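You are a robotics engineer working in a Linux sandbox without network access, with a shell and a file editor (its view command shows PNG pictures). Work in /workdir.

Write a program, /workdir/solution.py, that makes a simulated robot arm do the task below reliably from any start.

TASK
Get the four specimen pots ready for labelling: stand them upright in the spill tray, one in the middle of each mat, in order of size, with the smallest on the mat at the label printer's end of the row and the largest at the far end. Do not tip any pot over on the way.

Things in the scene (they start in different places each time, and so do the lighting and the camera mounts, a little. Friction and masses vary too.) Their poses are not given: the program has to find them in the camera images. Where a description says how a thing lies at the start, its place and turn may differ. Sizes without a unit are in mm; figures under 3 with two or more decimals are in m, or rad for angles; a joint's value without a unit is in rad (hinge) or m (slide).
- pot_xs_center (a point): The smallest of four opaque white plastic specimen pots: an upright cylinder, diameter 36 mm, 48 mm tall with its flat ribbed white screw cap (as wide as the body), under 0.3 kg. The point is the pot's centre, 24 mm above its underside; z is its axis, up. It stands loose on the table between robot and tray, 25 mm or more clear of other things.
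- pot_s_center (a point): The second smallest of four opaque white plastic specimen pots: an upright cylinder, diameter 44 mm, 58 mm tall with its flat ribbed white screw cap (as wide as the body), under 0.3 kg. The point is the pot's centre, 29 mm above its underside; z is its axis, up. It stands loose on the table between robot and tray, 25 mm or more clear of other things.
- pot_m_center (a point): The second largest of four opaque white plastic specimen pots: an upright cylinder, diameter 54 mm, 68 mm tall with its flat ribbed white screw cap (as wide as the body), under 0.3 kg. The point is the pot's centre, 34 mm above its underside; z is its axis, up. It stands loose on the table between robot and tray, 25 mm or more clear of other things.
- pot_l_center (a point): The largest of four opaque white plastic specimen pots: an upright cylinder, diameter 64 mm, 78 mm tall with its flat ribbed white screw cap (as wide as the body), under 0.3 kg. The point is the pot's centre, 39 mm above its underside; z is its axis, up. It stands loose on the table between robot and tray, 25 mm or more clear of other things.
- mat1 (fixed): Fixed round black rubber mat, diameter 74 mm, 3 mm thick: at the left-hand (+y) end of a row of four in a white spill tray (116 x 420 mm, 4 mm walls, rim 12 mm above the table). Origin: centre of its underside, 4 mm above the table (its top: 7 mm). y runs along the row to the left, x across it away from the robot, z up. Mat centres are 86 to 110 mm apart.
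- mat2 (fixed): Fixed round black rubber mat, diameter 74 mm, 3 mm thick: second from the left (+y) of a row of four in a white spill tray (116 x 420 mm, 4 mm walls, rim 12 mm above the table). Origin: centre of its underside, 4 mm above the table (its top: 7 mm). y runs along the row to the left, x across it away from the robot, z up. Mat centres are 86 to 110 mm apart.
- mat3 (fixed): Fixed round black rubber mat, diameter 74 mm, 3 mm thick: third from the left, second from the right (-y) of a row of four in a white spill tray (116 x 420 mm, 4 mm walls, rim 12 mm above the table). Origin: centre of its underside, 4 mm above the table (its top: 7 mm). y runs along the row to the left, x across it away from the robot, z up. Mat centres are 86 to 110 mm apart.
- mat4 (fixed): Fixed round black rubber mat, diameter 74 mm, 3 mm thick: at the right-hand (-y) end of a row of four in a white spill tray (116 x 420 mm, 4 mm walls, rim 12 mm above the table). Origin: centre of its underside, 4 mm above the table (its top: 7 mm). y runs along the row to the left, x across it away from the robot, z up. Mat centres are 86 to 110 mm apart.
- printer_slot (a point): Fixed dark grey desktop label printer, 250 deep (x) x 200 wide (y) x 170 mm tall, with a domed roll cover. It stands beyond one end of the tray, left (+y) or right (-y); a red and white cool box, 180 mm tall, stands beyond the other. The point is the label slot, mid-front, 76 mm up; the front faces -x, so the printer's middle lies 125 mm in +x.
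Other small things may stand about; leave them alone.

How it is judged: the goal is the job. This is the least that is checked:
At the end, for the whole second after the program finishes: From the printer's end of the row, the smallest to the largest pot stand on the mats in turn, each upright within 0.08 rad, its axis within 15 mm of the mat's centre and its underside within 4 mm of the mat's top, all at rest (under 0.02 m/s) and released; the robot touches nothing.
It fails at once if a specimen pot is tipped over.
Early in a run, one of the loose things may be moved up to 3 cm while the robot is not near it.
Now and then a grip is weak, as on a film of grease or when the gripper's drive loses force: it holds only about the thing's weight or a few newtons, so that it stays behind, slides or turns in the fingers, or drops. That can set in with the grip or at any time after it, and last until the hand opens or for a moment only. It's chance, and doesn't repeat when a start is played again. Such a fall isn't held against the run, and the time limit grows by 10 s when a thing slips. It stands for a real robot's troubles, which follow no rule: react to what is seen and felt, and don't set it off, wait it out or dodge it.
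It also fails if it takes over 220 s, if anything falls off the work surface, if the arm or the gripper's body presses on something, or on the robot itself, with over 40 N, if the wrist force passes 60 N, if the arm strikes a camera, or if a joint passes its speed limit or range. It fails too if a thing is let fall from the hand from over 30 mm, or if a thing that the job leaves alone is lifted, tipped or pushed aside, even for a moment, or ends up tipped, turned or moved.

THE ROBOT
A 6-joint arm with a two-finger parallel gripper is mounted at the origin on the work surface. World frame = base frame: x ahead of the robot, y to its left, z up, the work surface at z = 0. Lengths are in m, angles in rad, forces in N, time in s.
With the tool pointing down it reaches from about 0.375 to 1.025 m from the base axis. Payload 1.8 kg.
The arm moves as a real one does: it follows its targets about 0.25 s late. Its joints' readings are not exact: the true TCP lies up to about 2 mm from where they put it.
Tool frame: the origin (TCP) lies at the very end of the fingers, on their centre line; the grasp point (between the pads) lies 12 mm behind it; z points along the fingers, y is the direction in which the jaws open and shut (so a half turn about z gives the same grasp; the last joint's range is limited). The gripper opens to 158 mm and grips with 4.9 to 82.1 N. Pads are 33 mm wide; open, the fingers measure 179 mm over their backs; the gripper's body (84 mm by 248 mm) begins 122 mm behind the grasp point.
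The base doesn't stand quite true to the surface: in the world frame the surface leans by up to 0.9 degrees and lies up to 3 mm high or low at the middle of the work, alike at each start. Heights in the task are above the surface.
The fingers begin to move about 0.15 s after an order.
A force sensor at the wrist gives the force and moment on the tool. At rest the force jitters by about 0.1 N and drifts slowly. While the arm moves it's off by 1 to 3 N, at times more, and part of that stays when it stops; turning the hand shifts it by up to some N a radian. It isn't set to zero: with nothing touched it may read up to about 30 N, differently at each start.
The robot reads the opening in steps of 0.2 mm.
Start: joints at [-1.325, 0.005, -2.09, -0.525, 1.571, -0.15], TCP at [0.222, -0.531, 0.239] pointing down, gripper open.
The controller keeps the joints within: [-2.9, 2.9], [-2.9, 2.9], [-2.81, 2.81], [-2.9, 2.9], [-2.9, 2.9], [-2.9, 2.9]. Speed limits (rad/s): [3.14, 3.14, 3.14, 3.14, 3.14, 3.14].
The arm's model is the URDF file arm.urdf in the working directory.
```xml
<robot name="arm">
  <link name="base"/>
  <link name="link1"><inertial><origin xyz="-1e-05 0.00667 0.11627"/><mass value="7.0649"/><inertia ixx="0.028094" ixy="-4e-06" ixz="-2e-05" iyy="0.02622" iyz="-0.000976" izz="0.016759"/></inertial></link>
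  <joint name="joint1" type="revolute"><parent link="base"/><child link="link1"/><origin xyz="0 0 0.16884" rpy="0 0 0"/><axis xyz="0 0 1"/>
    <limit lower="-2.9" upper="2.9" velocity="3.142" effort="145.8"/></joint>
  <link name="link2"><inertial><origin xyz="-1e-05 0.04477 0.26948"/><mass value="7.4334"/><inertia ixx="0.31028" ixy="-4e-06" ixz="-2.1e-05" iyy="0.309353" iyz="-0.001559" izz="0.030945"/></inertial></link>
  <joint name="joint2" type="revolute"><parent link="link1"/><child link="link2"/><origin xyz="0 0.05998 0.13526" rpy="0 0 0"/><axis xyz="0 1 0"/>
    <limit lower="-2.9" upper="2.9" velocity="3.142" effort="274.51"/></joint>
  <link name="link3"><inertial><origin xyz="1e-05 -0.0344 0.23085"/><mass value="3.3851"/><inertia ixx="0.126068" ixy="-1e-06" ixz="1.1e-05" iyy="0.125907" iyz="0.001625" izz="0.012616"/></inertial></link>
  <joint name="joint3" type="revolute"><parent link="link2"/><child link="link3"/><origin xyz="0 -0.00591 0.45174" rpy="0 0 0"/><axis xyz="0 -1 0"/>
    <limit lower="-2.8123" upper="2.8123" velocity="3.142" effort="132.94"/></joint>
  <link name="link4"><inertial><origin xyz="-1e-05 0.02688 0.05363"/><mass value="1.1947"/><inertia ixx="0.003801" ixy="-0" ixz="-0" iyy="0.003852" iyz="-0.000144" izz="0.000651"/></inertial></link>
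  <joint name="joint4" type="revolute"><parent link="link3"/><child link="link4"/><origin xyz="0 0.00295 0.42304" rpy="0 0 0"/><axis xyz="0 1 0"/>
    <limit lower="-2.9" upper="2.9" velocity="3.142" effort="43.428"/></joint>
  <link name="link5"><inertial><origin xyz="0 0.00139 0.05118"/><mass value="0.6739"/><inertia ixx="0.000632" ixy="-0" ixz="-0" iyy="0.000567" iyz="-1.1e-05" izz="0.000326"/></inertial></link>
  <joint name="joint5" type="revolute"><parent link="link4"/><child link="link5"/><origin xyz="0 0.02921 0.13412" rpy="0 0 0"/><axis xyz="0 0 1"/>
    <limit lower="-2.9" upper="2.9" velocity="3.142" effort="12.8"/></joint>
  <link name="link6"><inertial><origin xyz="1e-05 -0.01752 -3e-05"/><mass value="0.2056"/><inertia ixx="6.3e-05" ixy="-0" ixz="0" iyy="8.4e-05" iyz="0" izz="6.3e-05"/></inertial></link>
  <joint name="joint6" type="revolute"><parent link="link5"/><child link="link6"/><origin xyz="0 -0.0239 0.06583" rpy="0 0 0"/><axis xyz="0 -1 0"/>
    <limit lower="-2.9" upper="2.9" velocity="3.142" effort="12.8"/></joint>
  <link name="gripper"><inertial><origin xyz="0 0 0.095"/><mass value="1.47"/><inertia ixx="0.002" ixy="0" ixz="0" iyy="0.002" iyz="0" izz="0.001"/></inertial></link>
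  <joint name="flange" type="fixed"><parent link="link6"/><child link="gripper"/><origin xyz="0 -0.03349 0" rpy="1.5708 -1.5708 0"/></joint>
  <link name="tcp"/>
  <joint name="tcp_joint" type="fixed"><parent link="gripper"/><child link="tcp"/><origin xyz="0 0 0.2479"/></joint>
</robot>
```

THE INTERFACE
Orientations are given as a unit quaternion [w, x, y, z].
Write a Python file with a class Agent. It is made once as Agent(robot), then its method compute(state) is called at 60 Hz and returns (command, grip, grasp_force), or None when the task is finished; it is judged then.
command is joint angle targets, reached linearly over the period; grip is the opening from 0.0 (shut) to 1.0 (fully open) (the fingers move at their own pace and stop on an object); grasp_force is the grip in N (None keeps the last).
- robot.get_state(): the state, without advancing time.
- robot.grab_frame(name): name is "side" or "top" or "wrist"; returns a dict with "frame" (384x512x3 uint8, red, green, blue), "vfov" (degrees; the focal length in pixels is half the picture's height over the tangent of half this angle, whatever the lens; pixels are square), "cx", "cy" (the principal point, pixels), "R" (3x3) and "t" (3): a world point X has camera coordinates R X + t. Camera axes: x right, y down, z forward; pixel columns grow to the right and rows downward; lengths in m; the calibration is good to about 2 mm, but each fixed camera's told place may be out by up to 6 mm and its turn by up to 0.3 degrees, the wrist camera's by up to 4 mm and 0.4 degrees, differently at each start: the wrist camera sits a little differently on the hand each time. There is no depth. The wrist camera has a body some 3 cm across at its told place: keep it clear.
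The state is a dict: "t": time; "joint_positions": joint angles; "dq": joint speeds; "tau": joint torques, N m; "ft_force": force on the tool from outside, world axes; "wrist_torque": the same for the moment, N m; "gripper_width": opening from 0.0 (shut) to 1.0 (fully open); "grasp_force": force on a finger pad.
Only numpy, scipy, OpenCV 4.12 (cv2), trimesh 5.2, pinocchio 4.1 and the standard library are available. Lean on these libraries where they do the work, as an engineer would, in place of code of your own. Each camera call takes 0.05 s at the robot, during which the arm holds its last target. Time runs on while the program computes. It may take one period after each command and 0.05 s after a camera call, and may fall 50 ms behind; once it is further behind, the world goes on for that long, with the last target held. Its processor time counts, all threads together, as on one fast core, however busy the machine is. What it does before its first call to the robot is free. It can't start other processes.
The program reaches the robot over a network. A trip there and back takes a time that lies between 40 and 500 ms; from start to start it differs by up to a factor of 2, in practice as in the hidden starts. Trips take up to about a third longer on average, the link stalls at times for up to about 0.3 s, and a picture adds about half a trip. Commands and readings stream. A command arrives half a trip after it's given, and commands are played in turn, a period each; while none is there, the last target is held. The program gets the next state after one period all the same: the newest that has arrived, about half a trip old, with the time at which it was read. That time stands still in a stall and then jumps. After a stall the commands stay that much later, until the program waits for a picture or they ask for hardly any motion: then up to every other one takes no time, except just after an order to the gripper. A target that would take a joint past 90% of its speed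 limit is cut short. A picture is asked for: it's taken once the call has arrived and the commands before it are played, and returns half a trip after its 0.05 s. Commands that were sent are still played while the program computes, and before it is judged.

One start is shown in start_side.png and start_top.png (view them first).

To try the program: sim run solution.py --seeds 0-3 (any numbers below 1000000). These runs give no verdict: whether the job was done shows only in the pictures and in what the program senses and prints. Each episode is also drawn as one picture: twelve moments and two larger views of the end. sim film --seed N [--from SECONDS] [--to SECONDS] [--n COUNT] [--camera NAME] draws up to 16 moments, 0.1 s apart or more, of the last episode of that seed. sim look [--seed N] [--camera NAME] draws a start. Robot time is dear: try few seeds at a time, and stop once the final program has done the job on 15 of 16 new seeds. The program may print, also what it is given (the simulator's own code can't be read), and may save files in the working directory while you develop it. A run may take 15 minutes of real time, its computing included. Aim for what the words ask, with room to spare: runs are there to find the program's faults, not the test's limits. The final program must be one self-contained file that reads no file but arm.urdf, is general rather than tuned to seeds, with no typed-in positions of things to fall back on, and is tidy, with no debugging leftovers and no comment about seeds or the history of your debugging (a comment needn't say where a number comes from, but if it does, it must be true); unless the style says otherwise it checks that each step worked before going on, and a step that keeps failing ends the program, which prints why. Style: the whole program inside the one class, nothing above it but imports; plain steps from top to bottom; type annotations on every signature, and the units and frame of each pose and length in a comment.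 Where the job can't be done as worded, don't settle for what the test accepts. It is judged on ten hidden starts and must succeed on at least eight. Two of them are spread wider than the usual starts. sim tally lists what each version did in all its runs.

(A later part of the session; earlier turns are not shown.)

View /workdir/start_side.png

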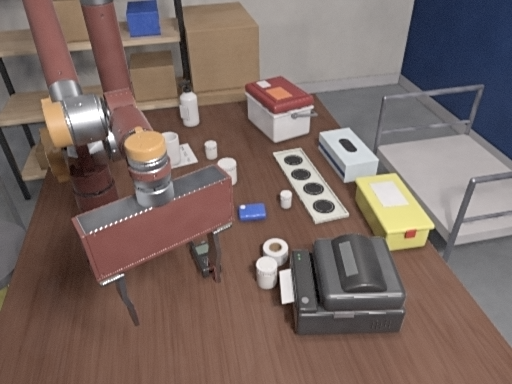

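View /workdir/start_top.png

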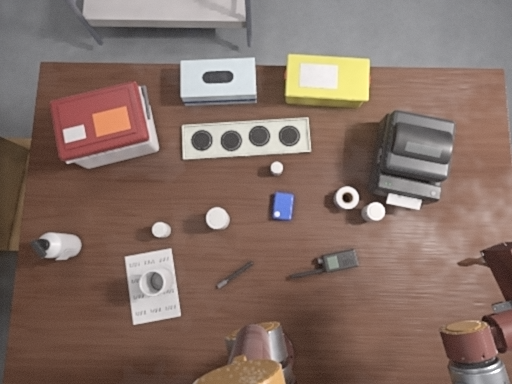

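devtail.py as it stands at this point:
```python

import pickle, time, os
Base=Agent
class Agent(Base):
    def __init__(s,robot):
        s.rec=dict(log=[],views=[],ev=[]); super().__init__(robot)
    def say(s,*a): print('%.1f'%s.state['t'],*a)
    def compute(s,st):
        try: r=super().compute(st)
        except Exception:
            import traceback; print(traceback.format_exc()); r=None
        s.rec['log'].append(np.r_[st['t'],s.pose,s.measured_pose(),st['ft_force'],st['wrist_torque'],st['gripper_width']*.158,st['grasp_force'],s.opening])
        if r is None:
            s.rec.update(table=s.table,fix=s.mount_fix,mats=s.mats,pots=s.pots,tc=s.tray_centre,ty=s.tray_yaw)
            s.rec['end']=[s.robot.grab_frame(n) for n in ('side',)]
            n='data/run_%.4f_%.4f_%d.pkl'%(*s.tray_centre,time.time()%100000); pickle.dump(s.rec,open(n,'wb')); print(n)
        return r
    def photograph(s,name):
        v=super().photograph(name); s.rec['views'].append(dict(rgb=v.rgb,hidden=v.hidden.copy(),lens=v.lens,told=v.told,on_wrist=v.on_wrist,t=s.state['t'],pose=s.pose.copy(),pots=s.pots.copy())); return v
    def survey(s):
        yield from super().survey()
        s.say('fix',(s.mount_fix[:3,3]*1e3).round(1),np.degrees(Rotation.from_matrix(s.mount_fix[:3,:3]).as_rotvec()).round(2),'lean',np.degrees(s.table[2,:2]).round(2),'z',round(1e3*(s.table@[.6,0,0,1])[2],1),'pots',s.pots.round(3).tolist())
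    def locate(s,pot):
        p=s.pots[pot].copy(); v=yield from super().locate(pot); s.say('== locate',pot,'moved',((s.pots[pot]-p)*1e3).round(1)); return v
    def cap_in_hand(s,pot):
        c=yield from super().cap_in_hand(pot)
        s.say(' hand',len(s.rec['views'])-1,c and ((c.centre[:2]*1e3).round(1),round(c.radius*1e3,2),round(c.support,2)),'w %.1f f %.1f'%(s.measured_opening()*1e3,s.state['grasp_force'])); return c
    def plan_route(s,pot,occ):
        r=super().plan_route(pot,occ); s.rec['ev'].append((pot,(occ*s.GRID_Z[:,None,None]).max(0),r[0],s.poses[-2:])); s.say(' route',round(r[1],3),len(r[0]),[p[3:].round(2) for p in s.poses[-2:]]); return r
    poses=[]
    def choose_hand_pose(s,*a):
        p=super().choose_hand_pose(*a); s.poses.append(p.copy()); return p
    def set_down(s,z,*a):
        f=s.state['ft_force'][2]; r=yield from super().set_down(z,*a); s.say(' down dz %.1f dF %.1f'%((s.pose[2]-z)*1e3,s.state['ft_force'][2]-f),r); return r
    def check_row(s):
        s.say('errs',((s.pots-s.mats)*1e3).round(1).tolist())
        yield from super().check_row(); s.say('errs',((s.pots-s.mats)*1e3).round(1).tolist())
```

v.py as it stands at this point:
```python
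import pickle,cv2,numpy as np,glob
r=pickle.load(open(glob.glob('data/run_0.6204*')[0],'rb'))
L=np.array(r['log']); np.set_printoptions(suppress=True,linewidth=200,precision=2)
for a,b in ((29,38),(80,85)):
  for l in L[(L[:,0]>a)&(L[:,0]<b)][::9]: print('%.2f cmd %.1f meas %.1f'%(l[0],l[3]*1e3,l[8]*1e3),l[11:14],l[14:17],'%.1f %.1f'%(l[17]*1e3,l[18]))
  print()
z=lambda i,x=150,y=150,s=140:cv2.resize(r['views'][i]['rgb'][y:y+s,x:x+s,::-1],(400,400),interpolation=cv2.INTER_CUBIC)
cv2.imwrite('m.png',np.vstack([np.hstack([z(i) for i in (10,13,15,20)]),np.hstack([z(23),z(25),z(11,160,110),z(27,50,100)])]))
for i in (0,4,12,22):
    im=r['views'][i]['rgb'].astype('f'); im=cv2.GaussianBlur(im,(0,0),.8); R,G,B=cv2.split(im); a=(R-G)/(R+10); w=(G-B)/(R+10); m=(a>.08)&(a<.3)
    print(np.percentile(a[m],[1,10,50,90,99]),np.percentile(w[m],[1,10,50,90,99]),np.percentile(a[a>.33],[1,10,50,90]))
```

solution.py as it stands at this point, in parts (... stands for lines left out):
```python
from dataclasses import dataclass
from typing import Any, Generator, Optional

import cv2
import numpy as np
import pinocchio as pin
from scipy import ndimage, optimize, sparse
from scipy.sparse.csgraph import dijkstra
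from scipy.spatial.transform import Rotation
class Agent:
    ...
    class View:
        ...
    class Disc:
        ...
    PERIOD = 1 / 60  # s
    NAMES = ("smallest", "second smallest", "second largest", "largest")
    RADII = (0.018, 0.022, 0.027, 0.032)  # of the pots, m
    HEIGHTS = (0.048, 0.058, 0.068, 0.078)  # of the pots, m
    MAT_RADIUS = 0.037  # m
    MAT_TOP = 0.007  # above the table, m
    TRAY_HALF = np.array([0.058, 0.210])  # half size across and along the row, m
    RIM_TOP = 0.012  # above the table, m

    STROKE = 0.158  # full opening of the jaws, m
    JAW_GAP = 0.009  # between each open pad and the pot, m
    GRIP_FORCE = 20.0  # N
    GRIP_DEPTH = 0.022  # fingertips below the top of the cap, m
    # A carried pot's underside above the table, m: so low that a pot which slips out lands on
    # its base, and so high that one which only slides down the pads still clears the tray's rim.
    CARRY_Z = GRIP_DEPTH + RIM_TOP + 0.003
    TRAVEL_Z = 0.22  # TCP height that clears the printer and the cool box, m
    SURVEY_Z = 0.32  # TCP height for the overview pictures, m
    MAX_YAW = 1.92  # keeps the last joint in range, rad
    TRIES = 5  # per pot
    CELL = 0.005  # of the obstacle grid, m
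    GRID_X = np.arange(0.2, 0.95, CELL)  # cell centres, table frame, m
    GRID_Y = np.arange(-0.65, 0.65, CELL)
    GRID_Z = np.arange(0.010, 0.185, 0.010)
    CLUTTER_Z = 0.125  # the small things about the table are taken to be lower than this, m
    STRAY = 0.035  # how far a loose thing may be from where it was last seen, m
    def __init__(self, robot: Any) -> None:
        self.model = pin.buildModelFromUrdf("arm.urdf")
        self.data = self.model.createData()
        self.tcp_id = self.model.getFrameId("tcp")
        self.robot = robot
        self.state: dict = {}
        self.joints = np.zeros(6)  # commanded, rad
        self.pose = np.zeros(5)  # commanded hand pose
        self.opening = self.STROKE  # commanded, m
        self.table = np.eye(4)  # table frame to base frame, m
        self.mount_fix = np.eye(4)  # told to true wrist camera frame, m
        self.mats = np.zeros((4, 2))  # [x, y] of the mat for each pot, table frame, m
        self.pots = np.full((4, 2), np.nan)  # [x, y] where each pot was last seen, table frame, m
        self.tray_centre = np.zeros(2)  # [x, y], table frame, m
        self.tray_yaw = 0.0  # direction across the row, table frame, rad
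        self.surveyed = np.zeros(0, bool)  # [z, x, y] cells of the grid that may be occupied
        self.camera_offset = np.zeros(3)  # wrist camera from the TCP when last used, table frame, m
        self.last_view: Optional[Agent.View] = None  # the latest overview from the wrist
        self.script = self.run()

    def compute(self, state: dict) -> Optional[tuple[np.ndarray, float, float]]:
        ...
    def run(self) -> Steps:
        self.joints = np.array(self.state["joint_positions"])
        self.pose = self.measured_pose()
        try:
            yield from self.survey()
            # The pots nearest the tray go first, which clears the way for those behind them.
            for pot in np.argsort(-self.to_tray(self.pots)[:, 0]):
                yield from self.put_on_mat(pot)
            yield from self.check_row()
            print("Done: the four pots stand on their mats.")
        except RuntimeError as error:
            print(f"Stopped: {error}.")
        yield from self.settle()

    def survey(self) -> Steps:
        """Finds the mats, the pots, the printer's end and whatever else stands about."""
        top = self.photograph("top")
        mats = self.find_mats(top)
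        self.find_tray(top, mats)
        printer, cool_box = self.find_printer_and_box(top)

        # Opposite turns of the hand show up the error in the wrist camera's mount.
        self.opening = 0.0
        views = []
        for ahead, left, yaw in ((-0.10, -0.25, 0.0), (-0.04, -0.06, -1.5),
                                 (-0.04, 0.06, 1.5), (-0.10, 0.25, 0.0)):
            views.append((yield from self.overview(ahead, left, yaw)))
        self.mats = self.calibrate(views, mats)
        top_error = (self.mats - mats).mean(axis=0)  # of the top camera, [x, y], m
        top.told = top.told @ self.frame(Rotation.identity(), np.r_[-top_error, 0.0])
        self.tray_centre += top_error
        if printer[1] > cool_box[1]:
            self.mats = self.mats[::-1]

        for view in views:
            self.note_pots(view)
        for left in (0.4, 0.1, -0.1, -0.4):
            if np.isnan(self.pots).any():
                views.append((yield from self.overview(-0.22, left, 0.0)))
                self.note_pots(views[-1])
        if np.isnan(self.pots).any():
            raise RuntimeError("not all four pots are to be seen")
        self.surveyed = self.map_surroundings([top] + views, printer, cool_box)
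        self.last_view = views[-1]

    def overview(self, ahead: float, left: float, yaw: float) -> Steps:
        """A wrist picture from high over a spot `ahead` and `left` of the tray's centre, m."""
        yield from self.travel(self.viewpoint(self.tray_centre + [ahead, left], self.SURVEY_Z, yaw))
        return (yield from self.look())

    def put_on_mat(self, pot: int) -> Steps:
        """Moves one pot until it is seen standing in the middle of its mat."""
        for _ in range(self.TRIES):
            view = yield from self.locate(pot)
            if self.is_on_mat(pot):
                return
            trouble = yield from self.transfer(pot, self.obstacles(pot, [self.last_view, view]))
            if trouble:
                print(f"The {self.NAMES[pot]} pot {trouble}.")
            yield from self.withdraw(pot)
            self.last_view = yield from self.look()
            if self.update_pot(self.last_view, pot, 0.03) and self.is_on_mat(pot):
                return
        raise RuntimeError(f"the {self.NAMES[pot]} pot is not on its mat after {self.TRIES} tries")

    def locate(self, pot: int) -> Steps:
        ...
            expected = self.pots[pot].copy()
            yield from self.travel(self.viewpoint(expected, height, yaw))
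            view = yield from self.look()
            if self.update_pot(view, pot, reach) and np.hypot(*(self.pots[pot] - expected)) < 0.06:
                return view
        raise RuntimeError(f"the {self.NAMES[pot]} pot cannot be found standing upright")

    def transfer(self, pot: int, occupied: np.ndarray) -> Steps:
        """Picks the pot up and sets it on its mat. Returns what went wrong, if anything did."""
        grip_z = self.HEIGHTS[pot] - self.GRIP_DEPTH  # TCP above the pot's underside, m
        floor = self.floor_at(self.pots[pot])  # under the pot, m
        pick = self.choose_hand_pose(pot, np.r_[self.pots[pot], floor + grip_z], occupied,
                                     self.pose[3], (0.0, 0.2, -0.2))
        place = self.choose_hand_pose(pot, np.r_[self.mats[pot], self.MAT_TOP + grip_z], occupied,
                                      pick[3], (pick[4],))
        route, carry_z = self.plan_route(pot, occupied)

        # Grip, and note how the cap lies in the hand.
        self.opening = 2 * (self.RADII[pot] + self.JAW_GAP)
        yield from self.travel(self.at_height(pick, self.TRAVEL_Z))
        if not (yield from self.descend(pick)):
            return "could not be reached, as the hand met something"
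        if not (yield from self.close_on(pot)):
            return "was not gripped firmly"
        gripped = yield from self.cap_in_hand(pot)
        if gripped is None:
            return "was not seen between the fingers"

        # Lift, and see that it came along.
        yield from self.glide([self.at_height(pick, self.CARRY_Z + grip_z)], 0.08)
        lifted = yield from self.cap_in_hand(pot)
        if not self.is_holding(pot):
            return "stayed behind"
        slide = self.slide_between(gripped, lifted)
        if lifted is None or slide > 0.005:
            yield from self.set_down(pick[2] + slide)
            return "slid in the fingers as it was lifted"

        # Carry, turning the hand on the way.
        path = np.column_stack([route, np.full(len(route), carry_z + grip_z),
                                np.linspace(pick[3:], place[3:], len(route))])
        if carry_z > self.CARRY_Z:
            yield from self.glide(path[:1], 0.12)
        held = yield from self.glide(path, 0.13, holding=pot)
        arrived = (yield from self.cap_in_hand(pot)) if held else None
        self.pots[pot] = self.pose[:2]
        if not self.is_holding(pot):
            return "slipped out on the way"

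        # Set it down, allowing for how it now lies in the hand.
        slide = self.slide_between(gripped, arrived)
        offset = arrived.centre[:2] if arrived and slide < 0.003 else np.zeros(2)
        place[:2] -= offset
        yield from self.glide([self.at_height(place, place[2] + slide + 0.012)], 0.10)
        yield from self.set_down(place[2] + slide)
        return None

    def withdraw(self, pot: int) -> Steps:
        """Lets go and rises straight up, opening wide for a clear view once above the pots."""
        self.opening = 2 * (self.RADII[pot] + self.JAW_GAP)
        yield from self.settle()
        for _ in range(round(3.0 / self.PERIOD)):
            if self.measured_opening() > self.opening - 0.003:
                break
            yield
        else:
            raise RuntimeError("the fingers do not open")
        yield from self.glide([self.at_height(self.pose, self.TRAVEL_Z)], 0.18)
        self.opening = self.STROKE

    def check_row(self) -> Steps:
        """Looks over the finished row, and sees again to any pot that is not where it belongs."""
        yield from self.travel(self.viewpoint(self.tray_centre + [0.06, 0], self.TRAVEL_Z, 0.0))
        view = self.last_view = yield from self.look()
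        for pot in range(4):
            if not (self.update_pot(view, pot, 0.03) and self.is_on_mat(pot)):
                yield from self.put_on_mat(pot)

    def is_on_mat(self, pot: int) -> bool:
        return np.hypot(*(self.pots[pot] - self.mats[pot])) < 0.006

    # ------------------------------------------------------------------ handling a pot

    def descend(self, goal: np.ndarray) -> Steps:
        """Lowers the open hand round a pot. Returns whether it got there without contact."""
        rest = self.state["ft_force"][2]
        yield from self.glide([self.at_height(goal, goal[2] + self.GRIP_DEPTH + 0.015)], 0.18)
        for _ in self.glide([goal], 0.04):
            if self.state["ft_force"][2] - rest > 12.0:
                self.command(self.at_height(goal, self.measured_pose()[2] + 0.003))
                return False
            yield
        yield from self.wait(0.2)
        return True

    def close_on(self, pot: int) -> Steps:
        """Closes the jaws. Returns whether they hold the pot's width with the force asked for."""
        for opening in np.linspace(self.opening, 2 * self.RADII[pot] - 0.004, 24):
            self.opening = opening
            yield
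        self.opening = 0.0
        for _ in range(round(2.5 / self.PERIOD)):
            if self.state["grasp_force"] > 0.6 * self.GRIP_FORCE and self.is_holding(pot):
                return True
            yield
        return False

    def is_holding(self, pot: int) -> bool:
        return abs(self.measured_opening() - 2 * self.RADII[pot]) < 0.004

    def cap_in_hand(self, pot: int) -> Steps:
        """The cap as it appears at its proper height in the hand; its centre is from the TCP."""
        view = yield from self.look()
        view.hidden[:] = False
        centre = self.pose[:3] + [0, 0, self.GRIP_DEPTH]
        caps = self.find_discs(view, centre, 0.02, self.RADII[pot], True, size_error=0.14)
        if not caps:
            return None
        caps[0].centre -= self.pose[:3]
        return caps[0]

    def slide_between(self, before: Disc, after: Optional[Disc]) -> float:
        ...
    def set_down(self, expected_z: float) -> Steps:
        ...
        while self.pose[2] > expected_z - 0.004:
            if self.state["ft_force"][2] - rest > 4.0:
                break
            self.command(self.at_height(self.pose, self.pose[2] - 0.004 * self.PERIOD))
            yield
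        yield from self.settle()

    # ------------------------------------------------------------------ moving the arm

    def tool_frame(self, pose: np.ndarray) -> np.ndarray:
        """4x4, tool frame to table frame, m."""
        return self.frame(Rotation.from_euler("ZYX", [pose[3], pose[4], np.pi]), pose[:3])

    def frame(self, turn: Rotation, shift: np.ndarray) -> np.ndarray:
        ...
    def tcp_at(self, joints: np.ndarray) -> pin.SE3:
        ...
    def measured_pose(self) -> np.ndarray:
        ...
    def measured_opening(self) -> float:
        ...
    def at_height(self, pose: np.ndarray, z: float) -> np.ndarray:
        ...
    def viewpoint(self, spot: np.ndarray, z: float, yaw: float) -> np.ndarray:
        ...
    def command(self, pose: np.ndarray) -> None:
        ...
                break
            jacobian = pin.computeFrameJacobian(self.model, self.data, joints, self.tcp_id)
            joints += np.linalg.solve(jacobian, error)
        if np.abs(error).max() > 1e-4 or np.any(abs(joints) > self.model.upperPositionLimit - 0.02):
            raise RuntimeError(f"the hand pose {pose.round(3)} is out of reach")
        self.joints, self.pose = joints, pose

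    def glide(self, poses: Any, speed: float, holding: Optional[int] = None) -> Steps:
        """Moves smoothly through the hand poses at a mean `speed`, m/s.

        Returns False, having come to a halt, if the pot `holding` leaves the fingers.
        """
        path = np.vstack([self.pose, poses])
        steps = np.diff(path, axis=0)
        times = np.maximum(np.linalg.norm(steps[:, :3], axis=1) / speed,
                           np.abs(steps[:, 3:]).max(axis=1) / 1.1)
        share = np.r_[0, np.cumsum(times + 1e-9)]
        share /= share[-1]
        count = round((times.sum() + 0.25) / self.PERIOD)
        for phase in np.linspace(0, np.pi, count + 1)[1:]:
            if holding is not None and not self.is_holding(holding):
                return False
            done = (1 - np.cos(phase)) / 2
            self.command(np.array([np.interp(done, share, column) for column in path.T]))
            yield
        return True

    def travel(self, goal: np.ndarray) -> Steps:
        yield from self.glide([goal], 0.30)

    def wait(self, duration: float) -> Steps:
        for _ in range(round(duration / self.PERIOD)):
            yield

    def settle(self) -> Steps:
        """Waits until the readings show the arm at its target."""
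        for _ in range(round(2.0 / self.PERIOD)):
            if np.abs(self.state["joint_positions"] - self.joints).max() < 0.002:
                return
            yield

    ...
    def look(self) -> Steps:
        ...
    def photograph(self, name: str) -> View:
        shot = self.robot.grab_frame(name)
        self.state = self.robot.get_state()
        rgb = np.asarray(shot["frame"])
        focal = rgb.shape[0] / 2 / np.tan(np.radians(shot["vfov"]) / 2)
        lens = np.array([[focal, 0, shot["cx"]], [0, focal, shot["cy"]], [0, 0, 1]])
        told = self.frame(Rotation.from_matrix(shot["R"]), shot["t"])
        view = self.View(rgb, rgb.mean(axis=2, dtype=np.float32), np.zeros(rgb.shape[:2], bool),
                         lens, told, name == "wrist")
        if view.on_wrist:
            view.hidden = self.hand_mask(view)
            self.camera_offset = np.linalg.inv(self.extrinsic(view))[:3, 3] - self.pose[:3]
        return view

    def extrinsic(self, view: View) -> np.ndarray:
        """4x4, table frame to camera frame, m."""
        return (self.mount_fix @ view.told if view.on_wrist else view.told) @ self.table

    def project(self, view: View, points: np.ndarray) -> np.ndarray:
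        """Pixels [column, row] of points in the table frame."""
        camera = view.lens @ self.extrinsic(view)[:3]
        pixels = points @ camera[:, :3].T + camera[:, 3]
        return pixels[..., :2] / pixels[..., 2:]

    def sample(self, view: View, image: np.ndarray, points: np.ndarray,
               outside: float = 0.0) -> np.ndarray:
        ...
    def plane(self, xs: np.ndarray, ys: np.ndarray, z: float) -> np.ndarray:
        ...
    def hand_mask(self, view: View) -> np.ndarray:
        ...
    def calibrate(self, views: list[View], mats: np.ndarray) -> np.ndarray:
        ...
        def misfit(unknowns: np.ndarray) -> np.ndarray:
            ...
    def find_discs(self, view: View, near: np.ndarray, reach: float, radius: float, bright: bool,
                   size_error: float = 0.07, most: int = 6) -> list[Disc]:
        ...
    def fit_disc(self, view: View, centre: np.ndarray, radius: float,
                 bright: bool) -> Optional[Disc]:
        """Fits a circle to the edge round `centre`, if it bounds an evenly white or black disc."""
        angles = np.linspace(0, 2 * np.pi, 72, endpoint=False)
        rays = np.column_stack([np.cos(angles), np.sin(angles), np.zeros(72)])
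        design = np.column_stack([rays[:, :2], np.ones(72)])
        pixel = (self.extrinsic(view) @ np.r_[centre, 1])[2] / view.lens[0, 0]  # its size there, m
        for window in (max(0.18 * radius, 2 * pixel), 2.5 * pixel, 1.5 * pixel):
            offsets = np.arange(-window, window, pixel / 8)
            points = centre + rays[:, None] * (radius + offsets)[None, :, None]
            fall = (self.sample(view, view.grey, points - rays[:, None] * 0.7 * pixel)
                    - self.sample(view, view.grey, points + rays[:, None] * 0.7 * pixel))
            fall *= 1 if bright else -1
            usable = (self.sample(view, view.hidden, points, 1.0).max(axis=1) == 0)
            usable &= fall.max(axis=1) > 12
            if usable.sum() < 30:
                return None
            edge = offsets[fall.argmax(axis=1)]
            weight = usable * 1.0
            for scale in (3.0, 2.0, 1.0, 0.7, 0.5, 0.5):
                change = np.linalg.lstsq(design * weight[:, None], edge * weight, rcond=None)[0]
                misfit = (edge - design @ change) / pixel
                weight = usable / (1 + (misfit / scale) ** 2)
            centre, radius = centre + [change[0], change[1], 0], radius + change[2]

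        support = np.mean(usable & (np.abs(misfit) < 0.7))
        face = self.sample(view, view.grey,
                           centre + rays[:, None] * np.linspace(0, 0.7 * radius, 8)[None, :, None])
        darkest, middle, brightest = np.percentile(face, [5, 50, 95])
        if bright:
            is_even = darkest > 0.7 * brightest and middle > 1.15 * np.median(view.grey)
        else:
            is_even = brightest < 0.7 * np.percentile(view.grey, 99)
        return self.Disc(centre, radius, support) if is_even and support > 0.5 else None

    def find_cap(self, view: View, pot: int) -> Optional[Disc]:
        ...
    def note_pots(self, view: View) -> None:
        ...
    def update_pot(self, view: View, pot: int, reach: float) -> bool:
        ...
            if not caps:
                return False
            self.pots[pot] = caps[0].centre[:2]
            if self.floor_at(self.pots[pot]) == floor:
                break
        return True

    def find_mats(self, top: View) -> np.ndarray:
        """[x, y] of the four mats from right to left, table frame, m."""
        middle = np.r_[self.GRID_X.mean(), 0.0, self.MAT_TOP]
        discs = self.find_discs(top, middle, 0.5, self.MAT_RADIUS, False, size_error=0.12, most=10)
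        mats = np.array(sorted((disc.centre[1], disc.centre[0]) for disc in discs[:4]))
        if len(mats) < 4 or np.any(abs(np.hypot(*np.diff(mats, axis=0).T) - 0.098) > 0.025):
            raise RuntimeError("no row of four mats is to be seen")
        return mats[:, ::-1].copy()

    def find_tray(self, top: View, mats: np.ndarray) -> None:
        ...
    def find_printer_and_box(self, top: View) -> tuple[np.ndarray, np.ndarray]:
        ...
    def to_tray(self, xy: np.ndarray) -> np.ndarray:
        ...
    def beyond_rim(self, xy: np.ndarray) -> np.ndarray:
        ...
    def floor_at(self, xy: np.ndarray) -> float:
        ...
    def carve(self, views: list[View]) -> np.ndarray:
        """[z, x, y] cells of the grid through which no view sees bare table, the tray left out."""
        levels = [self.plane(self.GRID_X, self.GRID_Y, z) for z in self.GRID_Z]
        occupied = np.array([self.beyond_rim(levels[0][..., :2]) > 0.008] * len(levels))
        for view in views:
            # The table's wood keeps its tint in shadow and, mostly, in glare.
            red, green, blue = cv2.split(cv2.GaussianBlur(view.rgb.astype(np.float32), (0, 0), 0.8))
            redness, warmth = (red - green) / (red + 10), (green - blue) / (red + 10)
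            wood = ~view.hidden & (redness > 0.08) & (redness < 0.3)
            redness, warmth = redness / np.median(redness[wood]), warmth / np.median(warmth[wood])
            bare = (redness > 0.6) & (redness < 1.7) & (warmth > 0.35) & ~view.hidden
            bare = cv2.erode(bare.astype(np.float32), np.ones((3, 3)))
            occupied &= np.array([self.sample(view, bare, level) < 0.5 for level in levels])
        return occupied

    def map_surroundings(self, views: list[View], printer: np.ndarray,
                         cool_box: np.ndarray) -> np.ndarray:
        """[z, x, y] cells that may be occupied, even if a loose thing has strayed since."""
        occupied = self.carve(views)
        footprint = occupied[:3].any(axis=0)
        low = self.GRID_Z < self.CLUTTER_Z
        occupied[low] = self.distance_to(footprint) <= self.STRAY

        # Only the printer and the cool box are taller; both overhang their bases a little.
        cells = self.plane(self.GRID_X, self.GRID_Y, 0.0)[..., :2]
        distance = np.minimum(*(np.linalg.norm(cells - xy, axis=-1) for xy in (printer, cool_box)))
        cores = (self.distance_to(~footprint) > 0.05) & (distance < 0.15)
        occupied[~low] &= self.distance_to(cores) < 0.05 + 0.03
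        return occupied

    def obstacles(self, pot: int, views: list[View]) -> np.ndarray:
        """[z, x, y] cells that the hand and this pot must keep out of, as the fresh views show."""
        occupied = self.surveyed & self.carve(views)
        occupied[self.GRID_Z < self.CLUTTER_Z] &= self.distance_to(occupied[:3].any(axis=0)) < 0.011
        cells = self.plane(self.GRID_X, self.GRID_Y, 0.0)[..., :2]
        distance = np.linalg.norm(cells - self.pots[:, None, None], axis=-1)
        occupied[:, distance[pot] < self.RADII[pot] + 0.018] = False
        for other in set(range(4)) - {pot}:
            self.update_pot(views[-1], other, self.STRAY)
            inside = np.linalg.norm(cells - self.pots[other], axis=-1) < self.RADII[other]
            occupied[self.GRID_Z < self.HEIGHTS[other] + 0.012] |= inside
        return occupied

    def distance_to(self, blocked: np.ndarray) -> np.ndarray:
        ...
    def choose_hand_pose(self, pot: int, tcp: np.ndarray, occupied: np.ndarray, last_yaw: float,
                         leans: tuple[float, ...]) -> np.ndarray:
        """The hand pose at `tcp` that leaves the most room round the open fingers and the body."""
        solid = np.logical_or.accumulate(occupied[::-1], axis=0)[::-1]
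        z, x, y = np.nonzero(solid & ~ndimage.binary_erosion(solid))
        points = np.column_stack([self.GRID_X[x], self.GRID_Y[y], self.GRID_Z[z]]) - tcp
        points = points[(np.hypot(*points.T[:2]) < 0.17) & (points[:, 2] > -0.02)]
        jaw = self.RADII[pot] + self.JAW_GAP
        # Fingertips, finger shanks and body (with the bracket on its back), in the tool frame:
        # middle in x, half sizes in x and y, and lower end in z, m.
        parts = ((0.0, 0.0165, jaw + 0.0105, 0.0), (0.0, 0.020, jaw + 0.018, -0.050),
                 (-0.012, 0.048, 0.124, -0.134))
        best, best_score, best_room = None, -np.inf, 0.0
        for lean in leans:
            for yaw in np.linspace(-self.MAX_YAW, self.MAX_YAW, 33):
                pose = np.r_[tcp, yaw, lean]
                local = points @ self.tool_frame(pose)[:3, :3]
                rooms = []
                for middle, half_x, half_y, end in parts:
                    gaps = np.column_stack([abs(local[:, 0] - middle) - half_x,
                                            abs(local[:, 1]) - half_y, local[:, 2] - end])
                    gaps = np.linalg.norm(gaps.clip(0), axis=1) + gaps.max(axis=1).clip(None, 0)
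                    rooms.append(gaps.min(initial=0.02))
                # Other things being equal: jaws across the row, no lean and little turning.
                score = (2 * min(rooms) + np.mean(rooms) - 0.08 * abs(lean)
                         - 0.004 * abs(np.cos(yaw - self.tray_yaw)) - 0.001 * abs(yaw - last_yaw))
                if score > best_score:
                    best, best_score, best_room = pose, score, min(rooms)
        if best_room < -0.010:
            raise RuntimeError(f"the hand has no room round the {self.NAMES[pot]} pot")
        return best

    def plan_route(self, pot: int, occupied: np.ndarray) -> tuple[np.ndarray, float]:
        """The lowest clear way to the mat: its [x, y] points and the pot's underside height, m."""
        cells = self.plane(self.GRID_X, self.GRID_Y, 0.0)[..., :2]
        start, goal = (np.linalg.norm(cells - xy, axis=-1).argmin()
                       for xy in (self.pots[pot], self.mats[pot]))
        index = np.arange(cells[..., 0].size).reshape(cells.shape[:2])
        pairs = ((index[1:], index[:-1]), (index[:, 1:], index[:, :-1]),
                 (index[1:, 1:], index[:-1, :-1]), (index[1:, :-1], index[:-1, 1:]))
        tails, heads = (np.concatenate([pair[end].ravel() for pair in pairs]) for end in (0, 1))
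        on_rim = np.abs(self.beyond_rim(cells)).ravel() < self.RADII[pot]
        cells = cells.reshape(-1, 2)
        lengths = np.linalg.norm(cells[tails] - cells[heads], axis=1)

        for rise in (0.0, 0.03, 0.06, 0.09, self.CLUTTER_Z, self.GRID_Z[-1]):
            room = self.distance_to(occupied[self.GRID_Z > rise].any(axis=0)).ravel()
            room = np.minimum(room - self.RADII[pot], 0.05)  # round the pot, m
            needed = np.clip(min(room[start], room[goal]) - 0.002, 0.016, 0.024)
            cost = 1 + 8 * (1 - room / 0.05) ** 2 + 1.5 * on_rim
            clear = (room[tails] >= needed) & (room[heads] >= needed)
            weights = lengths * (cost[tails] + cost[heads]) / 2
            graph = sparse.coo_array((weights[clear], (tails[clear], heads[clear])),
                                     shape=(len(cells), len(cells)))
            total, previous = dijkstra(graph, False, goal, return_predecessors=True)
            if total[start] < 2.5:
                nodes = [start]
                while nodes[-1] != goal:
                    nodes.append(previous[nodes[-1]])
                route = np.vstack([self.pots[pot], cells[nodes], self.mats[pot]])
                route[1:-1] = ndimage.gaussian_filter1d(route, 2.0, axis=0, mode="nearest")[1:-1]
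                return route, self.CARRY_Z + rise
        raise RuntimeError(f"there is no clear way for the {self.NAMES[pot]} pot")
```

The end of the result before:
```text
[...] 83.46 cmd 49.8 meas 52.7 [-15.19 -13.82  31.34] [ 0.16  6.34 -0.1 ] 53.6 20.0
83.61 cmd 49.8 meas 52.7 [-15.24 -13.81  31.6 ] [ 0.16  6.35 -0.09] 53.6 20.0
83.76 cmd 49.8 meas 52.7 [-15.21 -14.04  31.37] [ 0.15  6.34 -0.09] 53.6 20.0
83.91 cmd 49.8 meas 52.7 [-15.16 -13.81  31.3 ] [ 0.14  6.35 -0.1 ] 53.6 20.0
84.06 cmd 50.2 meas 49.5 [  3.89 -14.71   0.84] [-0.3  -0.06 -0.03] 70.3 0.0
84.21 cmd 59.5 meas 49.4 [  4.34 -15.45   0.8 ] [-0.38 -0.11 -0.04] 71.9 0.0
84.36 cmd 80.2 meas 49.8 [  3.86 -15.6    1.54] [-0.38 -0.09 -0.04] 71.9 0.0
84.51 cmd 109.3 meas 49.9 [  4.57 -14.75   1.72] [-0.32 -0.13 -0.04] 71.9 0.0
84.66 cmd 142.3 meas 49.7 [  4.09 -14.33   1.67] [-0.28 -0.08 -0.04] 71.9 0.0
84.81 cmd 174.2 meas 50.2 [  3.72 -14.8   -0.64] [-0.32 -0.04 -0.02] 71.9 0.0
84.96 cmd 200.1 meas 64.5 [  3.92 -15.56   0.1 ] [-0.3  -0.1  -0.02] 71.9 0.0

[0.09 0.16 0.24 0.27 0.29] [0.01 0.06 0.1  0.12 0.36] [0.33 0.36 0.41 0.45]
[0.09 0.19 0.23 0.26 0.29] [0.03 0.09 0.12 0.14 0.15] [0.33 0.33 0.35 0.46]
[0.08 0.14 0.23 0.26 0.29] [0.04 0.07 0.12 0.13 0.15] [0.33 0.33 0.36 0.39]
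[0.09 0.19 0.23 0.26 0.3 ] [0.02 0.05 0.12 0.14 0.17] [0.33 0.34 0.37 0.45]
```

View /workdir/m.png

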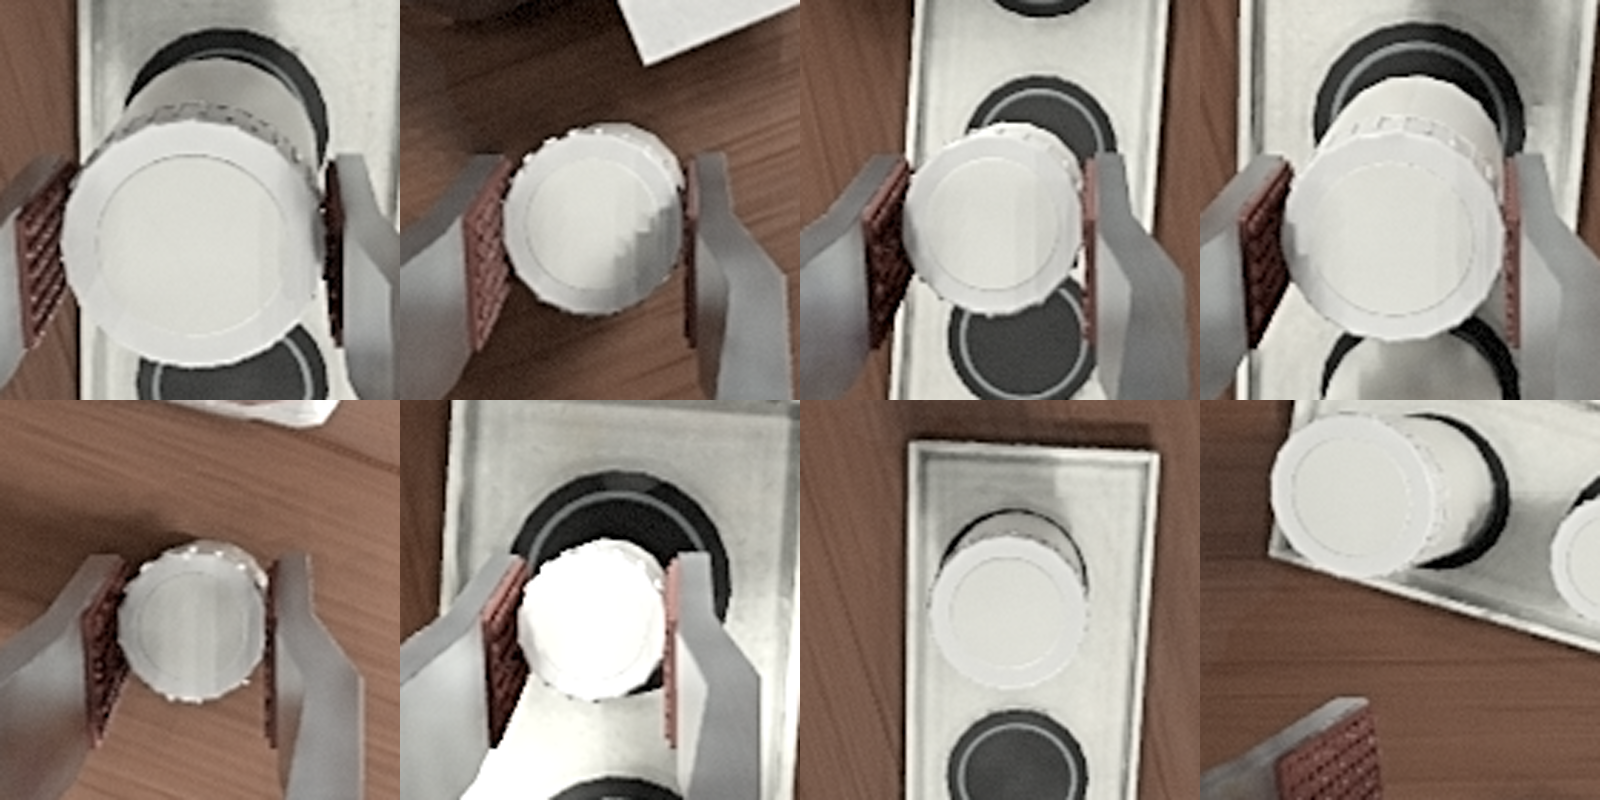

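```bash
cd /workdir; python3 - <<'E'
s=open('solution.py').read()
def rep(a,b):
    global s
    assert s.count(a)==1,a
    s=s.replace(a,b)
def between(a,b,new):
    global s
    i=s.index(a); j=s.index(b,i); s=s[:i]+new+s[j:]
rep("GRIP_FORCE = 20.0","GRIP_FORCE = 15.0")
rep("        self.last_view: Optional[Agent.View] = None  # the latest overview from the wrist\n","        self.recent: deque[Agent.View] = deque(maxlen=4)  # the latest wrist pictures from above\n")
rep("from dataclasses","from collections import deque\nfrom dataclasses")
rep("        self.last_view = views[-1]\n","        self.recent.append(views[-1])\n")
rep('''            # The pots nearest the tray go first, which clears the way for those behind them.
            for pot in np.argsort(-self.to_tray(self.pots)[:, 0]):
                yield from self.put_on_mat(pot)
''','''            waiting = [0, 1, 2, 3]
            while waiting:
                pot = min(waiting, key=self.difficulty)
                yield from self.put_on_mat(pot)
                waiting.remove(pot)
''')
between("    def put_on_mat","    def transfer",'''    def difficulty(self, pot: int) -> tuple[float, float]:
        """Pots with a low way to their mats go first, and of those the one nearest the tray."""
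        return self.plan_route(pot, self.obstacles(pot))[1], self.beyond_rim(self.pots[pot])

    def put_on_mat(self, pot: int) -> Steps:
        """Moves one pot until it is seen standing in the middle of its mat."""
        for _ in range(self.TRIES):
            yield from self.locate(pot)
            if np.hypot(*(self.pots[pot] - self.mats[pot])) < self.ON_MAT:
                return
            trouble = yield from self.transfer(pot)
            if trouble:
                print(f"The {self.NAMES[pot]} pot {trouble}.")
            yield from self.withdraw(pot)
            self.recent.append((yield from self.look()))
            if self.is_on_mat(self.recent[-1], pot):
                return
        raise RuntimeError(f"the {self.NAMES[pot]} pot is not on its mat after {self.TRIES} tries")

    def locate(self, pot: int) -> Steps:
        """Measures the pot's place from above it, and its neighbours' too."""
        self.opening = self.STROKE
        self.update_pot(self.recent[-1], pot, 0.06)
        for z, yaw, reach in ((self.TRAVEL_Z, 0.0, 0.06), (self.SURVEY_Z, 0.0, 0.25),
                              (self.TRAVEL_Z, 1.2, 0.10), (self.TRAVEL_Z, -1.2, 0.10)):
            expected = self.pots[pot].copy()
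            yield from self.travel(self.viewpoint(expected, z, yaw))
            view = yield from self.look()
            self.recent.append(view)
            if self.update_pot(view, pot, reach) and np.hypot(*(self.pots[pot] - expected)) < 0.06:
                for other in {0, 1, 2, 3} - {pot}:
                    self.update_pot(view, other, self.STRAY)
                return
        raise RuntimeError(f"the {self.NAMES[pot]} pot cannot be found standing upright")

''')
between("    def transfer","    def withdraw",'''    def transfer(self, pot: int) -> Steps:
        """Picks the pot up and sets it on its mat. Returns what went wrong, if anything did."""
        grip_z = self.HEIGHTS[pot] - self.GRIP_DEPTH  # TCP above the pot's underside, m
        floor = self.floor_at(self.pots[pot])  # under the pot, m
        occupied = self.obstacles(pot)
        pick = self.choose_hand_pose(pot, np.r_[self.pots[pot], floor + grip_z], occupied,
                                     self.pose[3], (0.0, 0.2, -0.2))
        place = self.choose_hand_pose(pot, np.r_[self.mats[pot], self.MAT_TOP + grip_z], occupied,
                                      pick[3], (pick[4],))
        route, carry_z = self.plan_route(pot, occupied)

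        # Grip.
        self.opening = 2 * (self.RADII[pot] + self.JAW_GAP)
        yield from self.travel(self.at_height(pick, self.TRAVEL_Z))
        if not (yield from self.descend(pick)):
            return "could not be reached, as the hand met something"
        if not (yield from self.close_on(pot)):
            return "was not gripped firmly"

        # Lift, and see that it came along.
        yield from self.glide([self.at_height(pick, self.CARRY_Z + grip_z)], 0.08)
        slide = yield from self.slide_in_hand(pot)
        if not self.is_holding(pot):
            return "stayed behind"
        if slide is not None and slide > 0.007:
            yield from self.set_down(pick, slide)
            return "slid in the fingers as it was lifted"

        # Carry, turning the hand on the way.
        path = np.column_stack([route, np.full(len(route), carry_z + grip_z),
                                np.linspace(pick[3:], place[3:], len(route))])
        if carry_z > self.CARRY_Z:
            yield from self.glide(path[:1], 0.12, holding=pot)
        yield from self.glide(path, 0.13, holding=pot)
        if carry_z > self.CARRY_Z:
            yield from self.glide([self.at_height(place, self.CARRY_Z + grip_z)], 0.12, holding=pot)
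        if self.is_holding(pot):
            slide = yield from self.slide_in_hand(pot)
        self.pots[pot] = self.measured_pose()[:2]
        if not self.is_holding(pot):
            return "slipped out on the way"

        yield from self.set_down(place, slide)
        return None

''')
between("        yield from self.travel(self.viewpoint(self.tray_centre + [0.06","    # ------------------------------------------------------------------ handling",'''        yield from self.travel(self.viewpoint(self.tray_centre, self.TRAVEL_Z, self.tray_yaw))
        view = yield from self.look()
        self.recent.append(view)
        for pot in range(4):
            if not self.is_on_mat(view, pot):
                yield from self.put_on_mat(pot)

''')
between("    def cap_in_hand","    # ------------------------------------------------------------------ moving",'''    def slide_in_hand(self, pot: int) -> Steps:
        """How far the pot has sunk in the fingers, m, from its cap's size; None if unclear."""
        view = yield from self.look()
        view.hidden[:] = False
        centre = self.pose[:3] + [0, 0, self.GRIP_DEPTH]  # of a cap that has not slid
        caps = self.find_discs(view, centre, 0.02, self.RADII[pot], True, size_error=0.14)
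        if not caps:
            return None
        sunk = (self.camera_place(view)[2] - centre[2]) * (self.RADII[pot] / caps[0].radius - 1)
        return float(np.clip(sunk, 0.0, self.GRIP_DEPTH))

    def set_down(self, goal: np.ndarray, slide: Optional[float]) -> Steps:
        """Lowers a pot that has sunk by `slide`, m, towards `goal` until it is felt to stand."""
        slide = self.GRIP_DEPTH / 2 if slide is None else slide
        yield from self.glide([self.at_height(goal, goal[2] + 1.2 * slide + 0.002)], 0.04)
        yield from self.settle()
        rest = self.state["ft_force"][2]
        for _ in range(round(12.0 / self.PERIOD)):
            z = self.measured_pose()[2]
            if self.state["ft_force"][2] - rest > 2.5 or z < goal[2] - 0.003:
                break
            # The arm is stiff and the readings late, so the target stays just below them.
            z = max(self.pose[2] - 0.005 * self.PERIOD, min(self.pose[2], z - 0.002))
            self.command(self.at_height(goal, z))
            yield
        yield from self.glide([self.at_height(goal, self.measured_pose()[2])], 0.02)
        yield from self.wait(0.25)

''')
rep('''        self.opening = 2 * (self.RADII[pot] + self.JAW_GAP)
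        yield from self.settle()
''','''        self.opening = 2 * (self.RADII[pot] + self.JAW_GAP)
''')
rep('''    def glide(self, poses: Any, speed: float, holding: Optional[int] = None) -> Steps:
        """Moves smoothly through the hand poses at a mean `speed`, m/s.

        Returns False, having come to a halt, if the pot `holding` leaves the fingers.
        """''','''    def glide(self, poses: Any, speed: float, holding: Optional[int] = None) -> Steps:
        """Moves smoothly through hand poses at a mean `speed`, m/s.

        Halts early if the pot `holding` leaves the fingers.
        """''')
rep('''                return False
            done =''','''                return
            done =''')
rep('''            yield
        return True

    def travel''','''            yield

    def travel''')
rep('''            if np.abs(self.state["joint_positions"] - self.joints).max() < 0.002:''','''            if np.linalg.norm(self.measured_pose()[:3] - self.pose[:3]) < 0.001:''')
rep("            self.camera_offset = np.linalg.inv(self.extrinsic(view))[:3, 3] - self.pose[:3]\n","")
rep("        self.camera_offset = np.zeros(3)  # wrist camera from the TCP when last used, table frame, m\n","")
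rep('''    def project(''','''    def camera_place(self, view: View) -> np.ndarray:
        """[x, y, z] in the table frame, m."""
        return np.linalg.inv(self.extrinsic(view))[:3, 3]

    def project(''')
rep('''    def find_mats(''','''    def is_on_mat(self, view: View, pot: int) -> bool:
        """Whether the part of the black mat that is hidden is what this pot, centred, would hide."""
        span = np.arange(-self.MAT_RADIUS, self.MAT_RADIUS, 0.0015)
        points = self.plane(span, span, 0.0)
        inside = np.linalg.norm(points, axis=-1) < self.MAT_RADIUS - 0.001
        points += np.r_[self.mats[pot], self.MAT_TOP]
        inside &= self.sample(view, view.hidden, points, 1.0) == 0
        if inside.sum() < 1000:
            return False
        white = np.minimum(self.sample(view, view.grey, points)[inside],
                           0.7 * np.percentile(view.grey, 99))

        # A point is hidden if its sight line, up to the cap's height, passes through the pot.
        points = points[inside]
        sight = self.camera_place(view) - points
        sight = sight[:, :2] * self.HEIGHTS[pot] / sight[:, 2:]
        span = np.arange(-0.010, 0.0101, 0.001)
        places = self.mats[pot] + self.plane(span, span, 0.0).reshape(-1, 3)[:, :2]
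        to_axis = places[:, None] - points[:, :2]
        share = ((to_axis * sight).sum(axis=-1) / ((sight ** 2).sum(axis=-1) + 1e-12)).clip(0, 1)
        hidden = np.linalg.norm(to_axis - share[..., None] * sight, axis=-1) < self.RADII[pot]
        match = ((hidden @ (white - white.mean()))
                 / (len(white) * hidden.std(axis=1) * white.std() + 1e-6))
        place = places[match.argmax()]
        if match.max() < 0.65 or np.hypot(*(place - self.mats[pot])) >= self.ON_MAT:
            return False
        self.pots[pot] = place
        return True

    def find_mats(''')
rep("    TRIES =","    ON_MAT = 0.006  # a pot further than this from its mat's centre is placed again, m\n    TRIES =")
rep("(redness < 1.7) & (warmth > 0.35) & ~view.hidden","(redness < 1.4) & (warmth > 0.35) & (warmth < 1.8)")
rep("cv2.erode(bare.astype(np.float32),","cv2.erode((bare & ~view.hidden).astype(np.float32),")
rep("footprint = occupied[:3].any(axis=0)","footprint = ndimage.binary_fill_holes(occupied[:3].any(axis=0))")
rep("def obstacles(self, pot: int, views: list[View])","def obstacles(self, pot: int)")
rep("as the fresh views show","as recent pictures show")
rep("self.surveyed & self.carve(views)","self.surveyed & self.carve(list(self.recent))")
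rep("""        for other in set(range(4)) - {pot}:
            self.update_pot(views[-1], other, self.STRAY)
            inside = np.linalg.norm(cells - self.pots[other], axis=-1) < self.RADII[other]
""","""        for other in {0, 1, 2, 3} - {pot}:
            inside = distance[other] < self.RADII[other]
""")
rep("0.08 * abs(lean)","0.11 * abs(lean)")
rep("np.abs(misfit) < 0.7))","np.abs(misfit) < max(0.7, 0.0008 / pixel)))")
rep("for left in (0.4, 0.1, -0.1, -0.4):","for left in (0.2, -0.1, -0.4, 0.45):")
open('solution.py','w').write(s)

s=open('devtail.py').read()
between("    def cap_in_hand","    def plan_route",'''    def slide_in_hand(s,pot):
        c=yield from super().slide_in_hand(pot); s.rec['views'][-1]['hand']=pot
        s.say(' slide',c and round(c*1e3,1),'w %.1f f %.1f'%(s.measured_opening()*1e3,s.state['grasp_force'])); return c
    def is_on_mat(s,v,pot):
        r=super().is_on_mat(v,pot); s.rec['views'][-1].setdefault('mat',[]).append(pot); s.say(' onmat',pot,r,((s.pots[pot]-s.mats[pot])*1e3).round(1)); return r
''')
rep("r=super().plan_route(pot,occ); s.rec","r=super().plan_route(pot,occ)\n        if not s.poses: return r\n        s.rec")
rep("for p in s.poses[-2:]]); return r","for p in s.poses[-2:]]); s.poses=[]; return r")
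rep("(s.pose[2]-z)*1e3","(s.pose[2]-z[2])*1e3")
s=s[:s.index("    def check_row")]
open('devtail.py','w').write(s)
E
cat > re.py.txt <<'E'
E
rm re.py.txt
cat > lib.py <<'E'
import pickle,cv2,numpy as np,glob,sys
from solution import *
def load(f):
    r=pickle.load(open(f,'rb')); a=Agent(None); a.table=r['table']; a.mount_fix=r['fix']; a.mats=r['mats']; a.pots=r['pots'].copy(); a.tray_centre=r['tc']; a.tray_yaw=r['ty']
    V=[Agent.View(v['rgb'],v['rgb'].mean(2,dtype=np.float32),v['hidden'].copy(),v['lens'],v['told'],v['on_wrist']) for v in r['views']]
    return r,a,V
E
cat > v.py <<'E'
from lib import *
r,a,V=load(glob.glob('data/run_0.6204*')[0])
for i,p in ((8,3),(10,3),(13,1),(15,1),(18,2),(20,2),(23,0),(24,0),(25,0)):
    v=V[i]; v.hidden[:]=0; c=r['views'][i]['pose'][:3]+[0,0,.022]
    print(i,[((d.centre-c).round(4),round(d.radius*1e3,2),round(d.support,2)) for d in a.find_discs(v,c,.02,a.RADII[p],True,.14)],a.fit_disc(v,c,a.RADII[p],True))
for i in (11,16,21,26,27,28):
    for p in range(4): print(i,p,a.is_on_mat(V[i],p),((a.pots[p]-a.mats[p])*1e3).round(),end=' | ')
    print()
E
python3 v.py
```

```text
8 [(array([-0.0017, -0.0016,  0.    ]), np.float64(31.86), np.float64(0.99))] Agent.Disc(centre=array([ 0.47102705, -0.05374202,  0.078     ]), radius=np.float64(0.031878460841877), support=np.float64(0.9861111111111112))
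10 [(array([-0.0018, -0.0021,  0.    ]), np.float64(31.82), np.float64(0.85))] Agent.Disc(centre=array([0.65456977, 0.11881025, 0.115     ]), radius=np.float64(0.031811508528076925), support=np.float64(0.8472222222222222))
13 [(array([0.0006, 0.0012, 0.    ]), np.float64(22.05), np.float64(0.86))] Agent.Disc(centre=array([ 0.39330167, -0.29439778,  0.058     ]), radius=np.float64(0.022050572436492017), support=np.float64(0.8472222222222222))
15 [(array([-0.0006, -0.0011,  0.    ]), np.float64(23.18), np.float64(0.6))] Agent.Disc(centre=array([ 0.60452846, -0.06064458,  0.22      ]), radius=np.float64(0.022619802653103673), support=np.float64(0.5694444444444444))
18 [(array([ 0.0013, -0.0006,  0.    ]), np.float64(27.04), np.float64(0.81))] Agent.Disc(centre=array([ 0.41128598, -0.18401227,  0.068     ]), radius=np.float64(0.02704175919289405), support=np.float64(0.8055555555555556))
20 [(array([0.0009, 0.0005, 0.    ]), np.float64(26.94), np.float64(0.78))] Agent.Disc(centre=array([0.63296757, 0.02380262, 0.105     ]), radius=np.float64(0.026939495835001367), support=np.float64(0.7916666666666666))
23 [(array([-0.0013,  0.001 ,  0.    ]), np.float64(17.98), np.float64(0.89))] Agent.Disc(centre=array([0.5170177 , 0.33294199, 0.048     ]), radius=np.float64(0.017992713187765897), support=np.float64(0.8888888888888888))
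24 [(array([-0.0024,  0.0004,  0.    ]), np.float64(17.86), np.float64(0.86))] Agent.Disc(centre=array([0.51595991, 0.33230951, 0.085     ]), radius=np.float64(0.017856389839362937), support=np.float64(0.8888888888888888))
25 [(array([ 0.0009, -0.0001,  0.    ]), np.float64(18.48), np.float64(0.79))] Agent.Disc(centre=array([ 0.581547  , -0.15718586,  0.085     ]), radius=np.float64(0.018485188240038763), support=np.float64(0.8055555555555556))
11 0 False [0. 1.] | 11 1 False [1. 0.] | 11 2 False [ 0. -0.] | 11 3 False [2. 3.] | 
16 0 False [0. 1.] | 16 1 True [1. 1.] | 16 2 False [ 0. -0.] | 16 3 False [2. 3.] | 
21 0 False [0. 1.] | 21 1 True [ 1. -0.] | 21 2 True [ 0. -1.] | 21 3 True [4. 3.] | 
26 0 True [1. 2.] | 26 1 True [1. 2.] | 26 2 False [ 0. -1.] | 26 3 False [4. 3.] | 
27 0 True [-1. -1.] | 27 1 True [ 0. -0.] | 27 2 True [-1. -0.] | 27 3 True [3. 3.] | 
28 0 True [0. 1.] | 28 1 True [1. 2.] | 28 2 True [0. 2.] | 28 3 False [3. 3.] |
```

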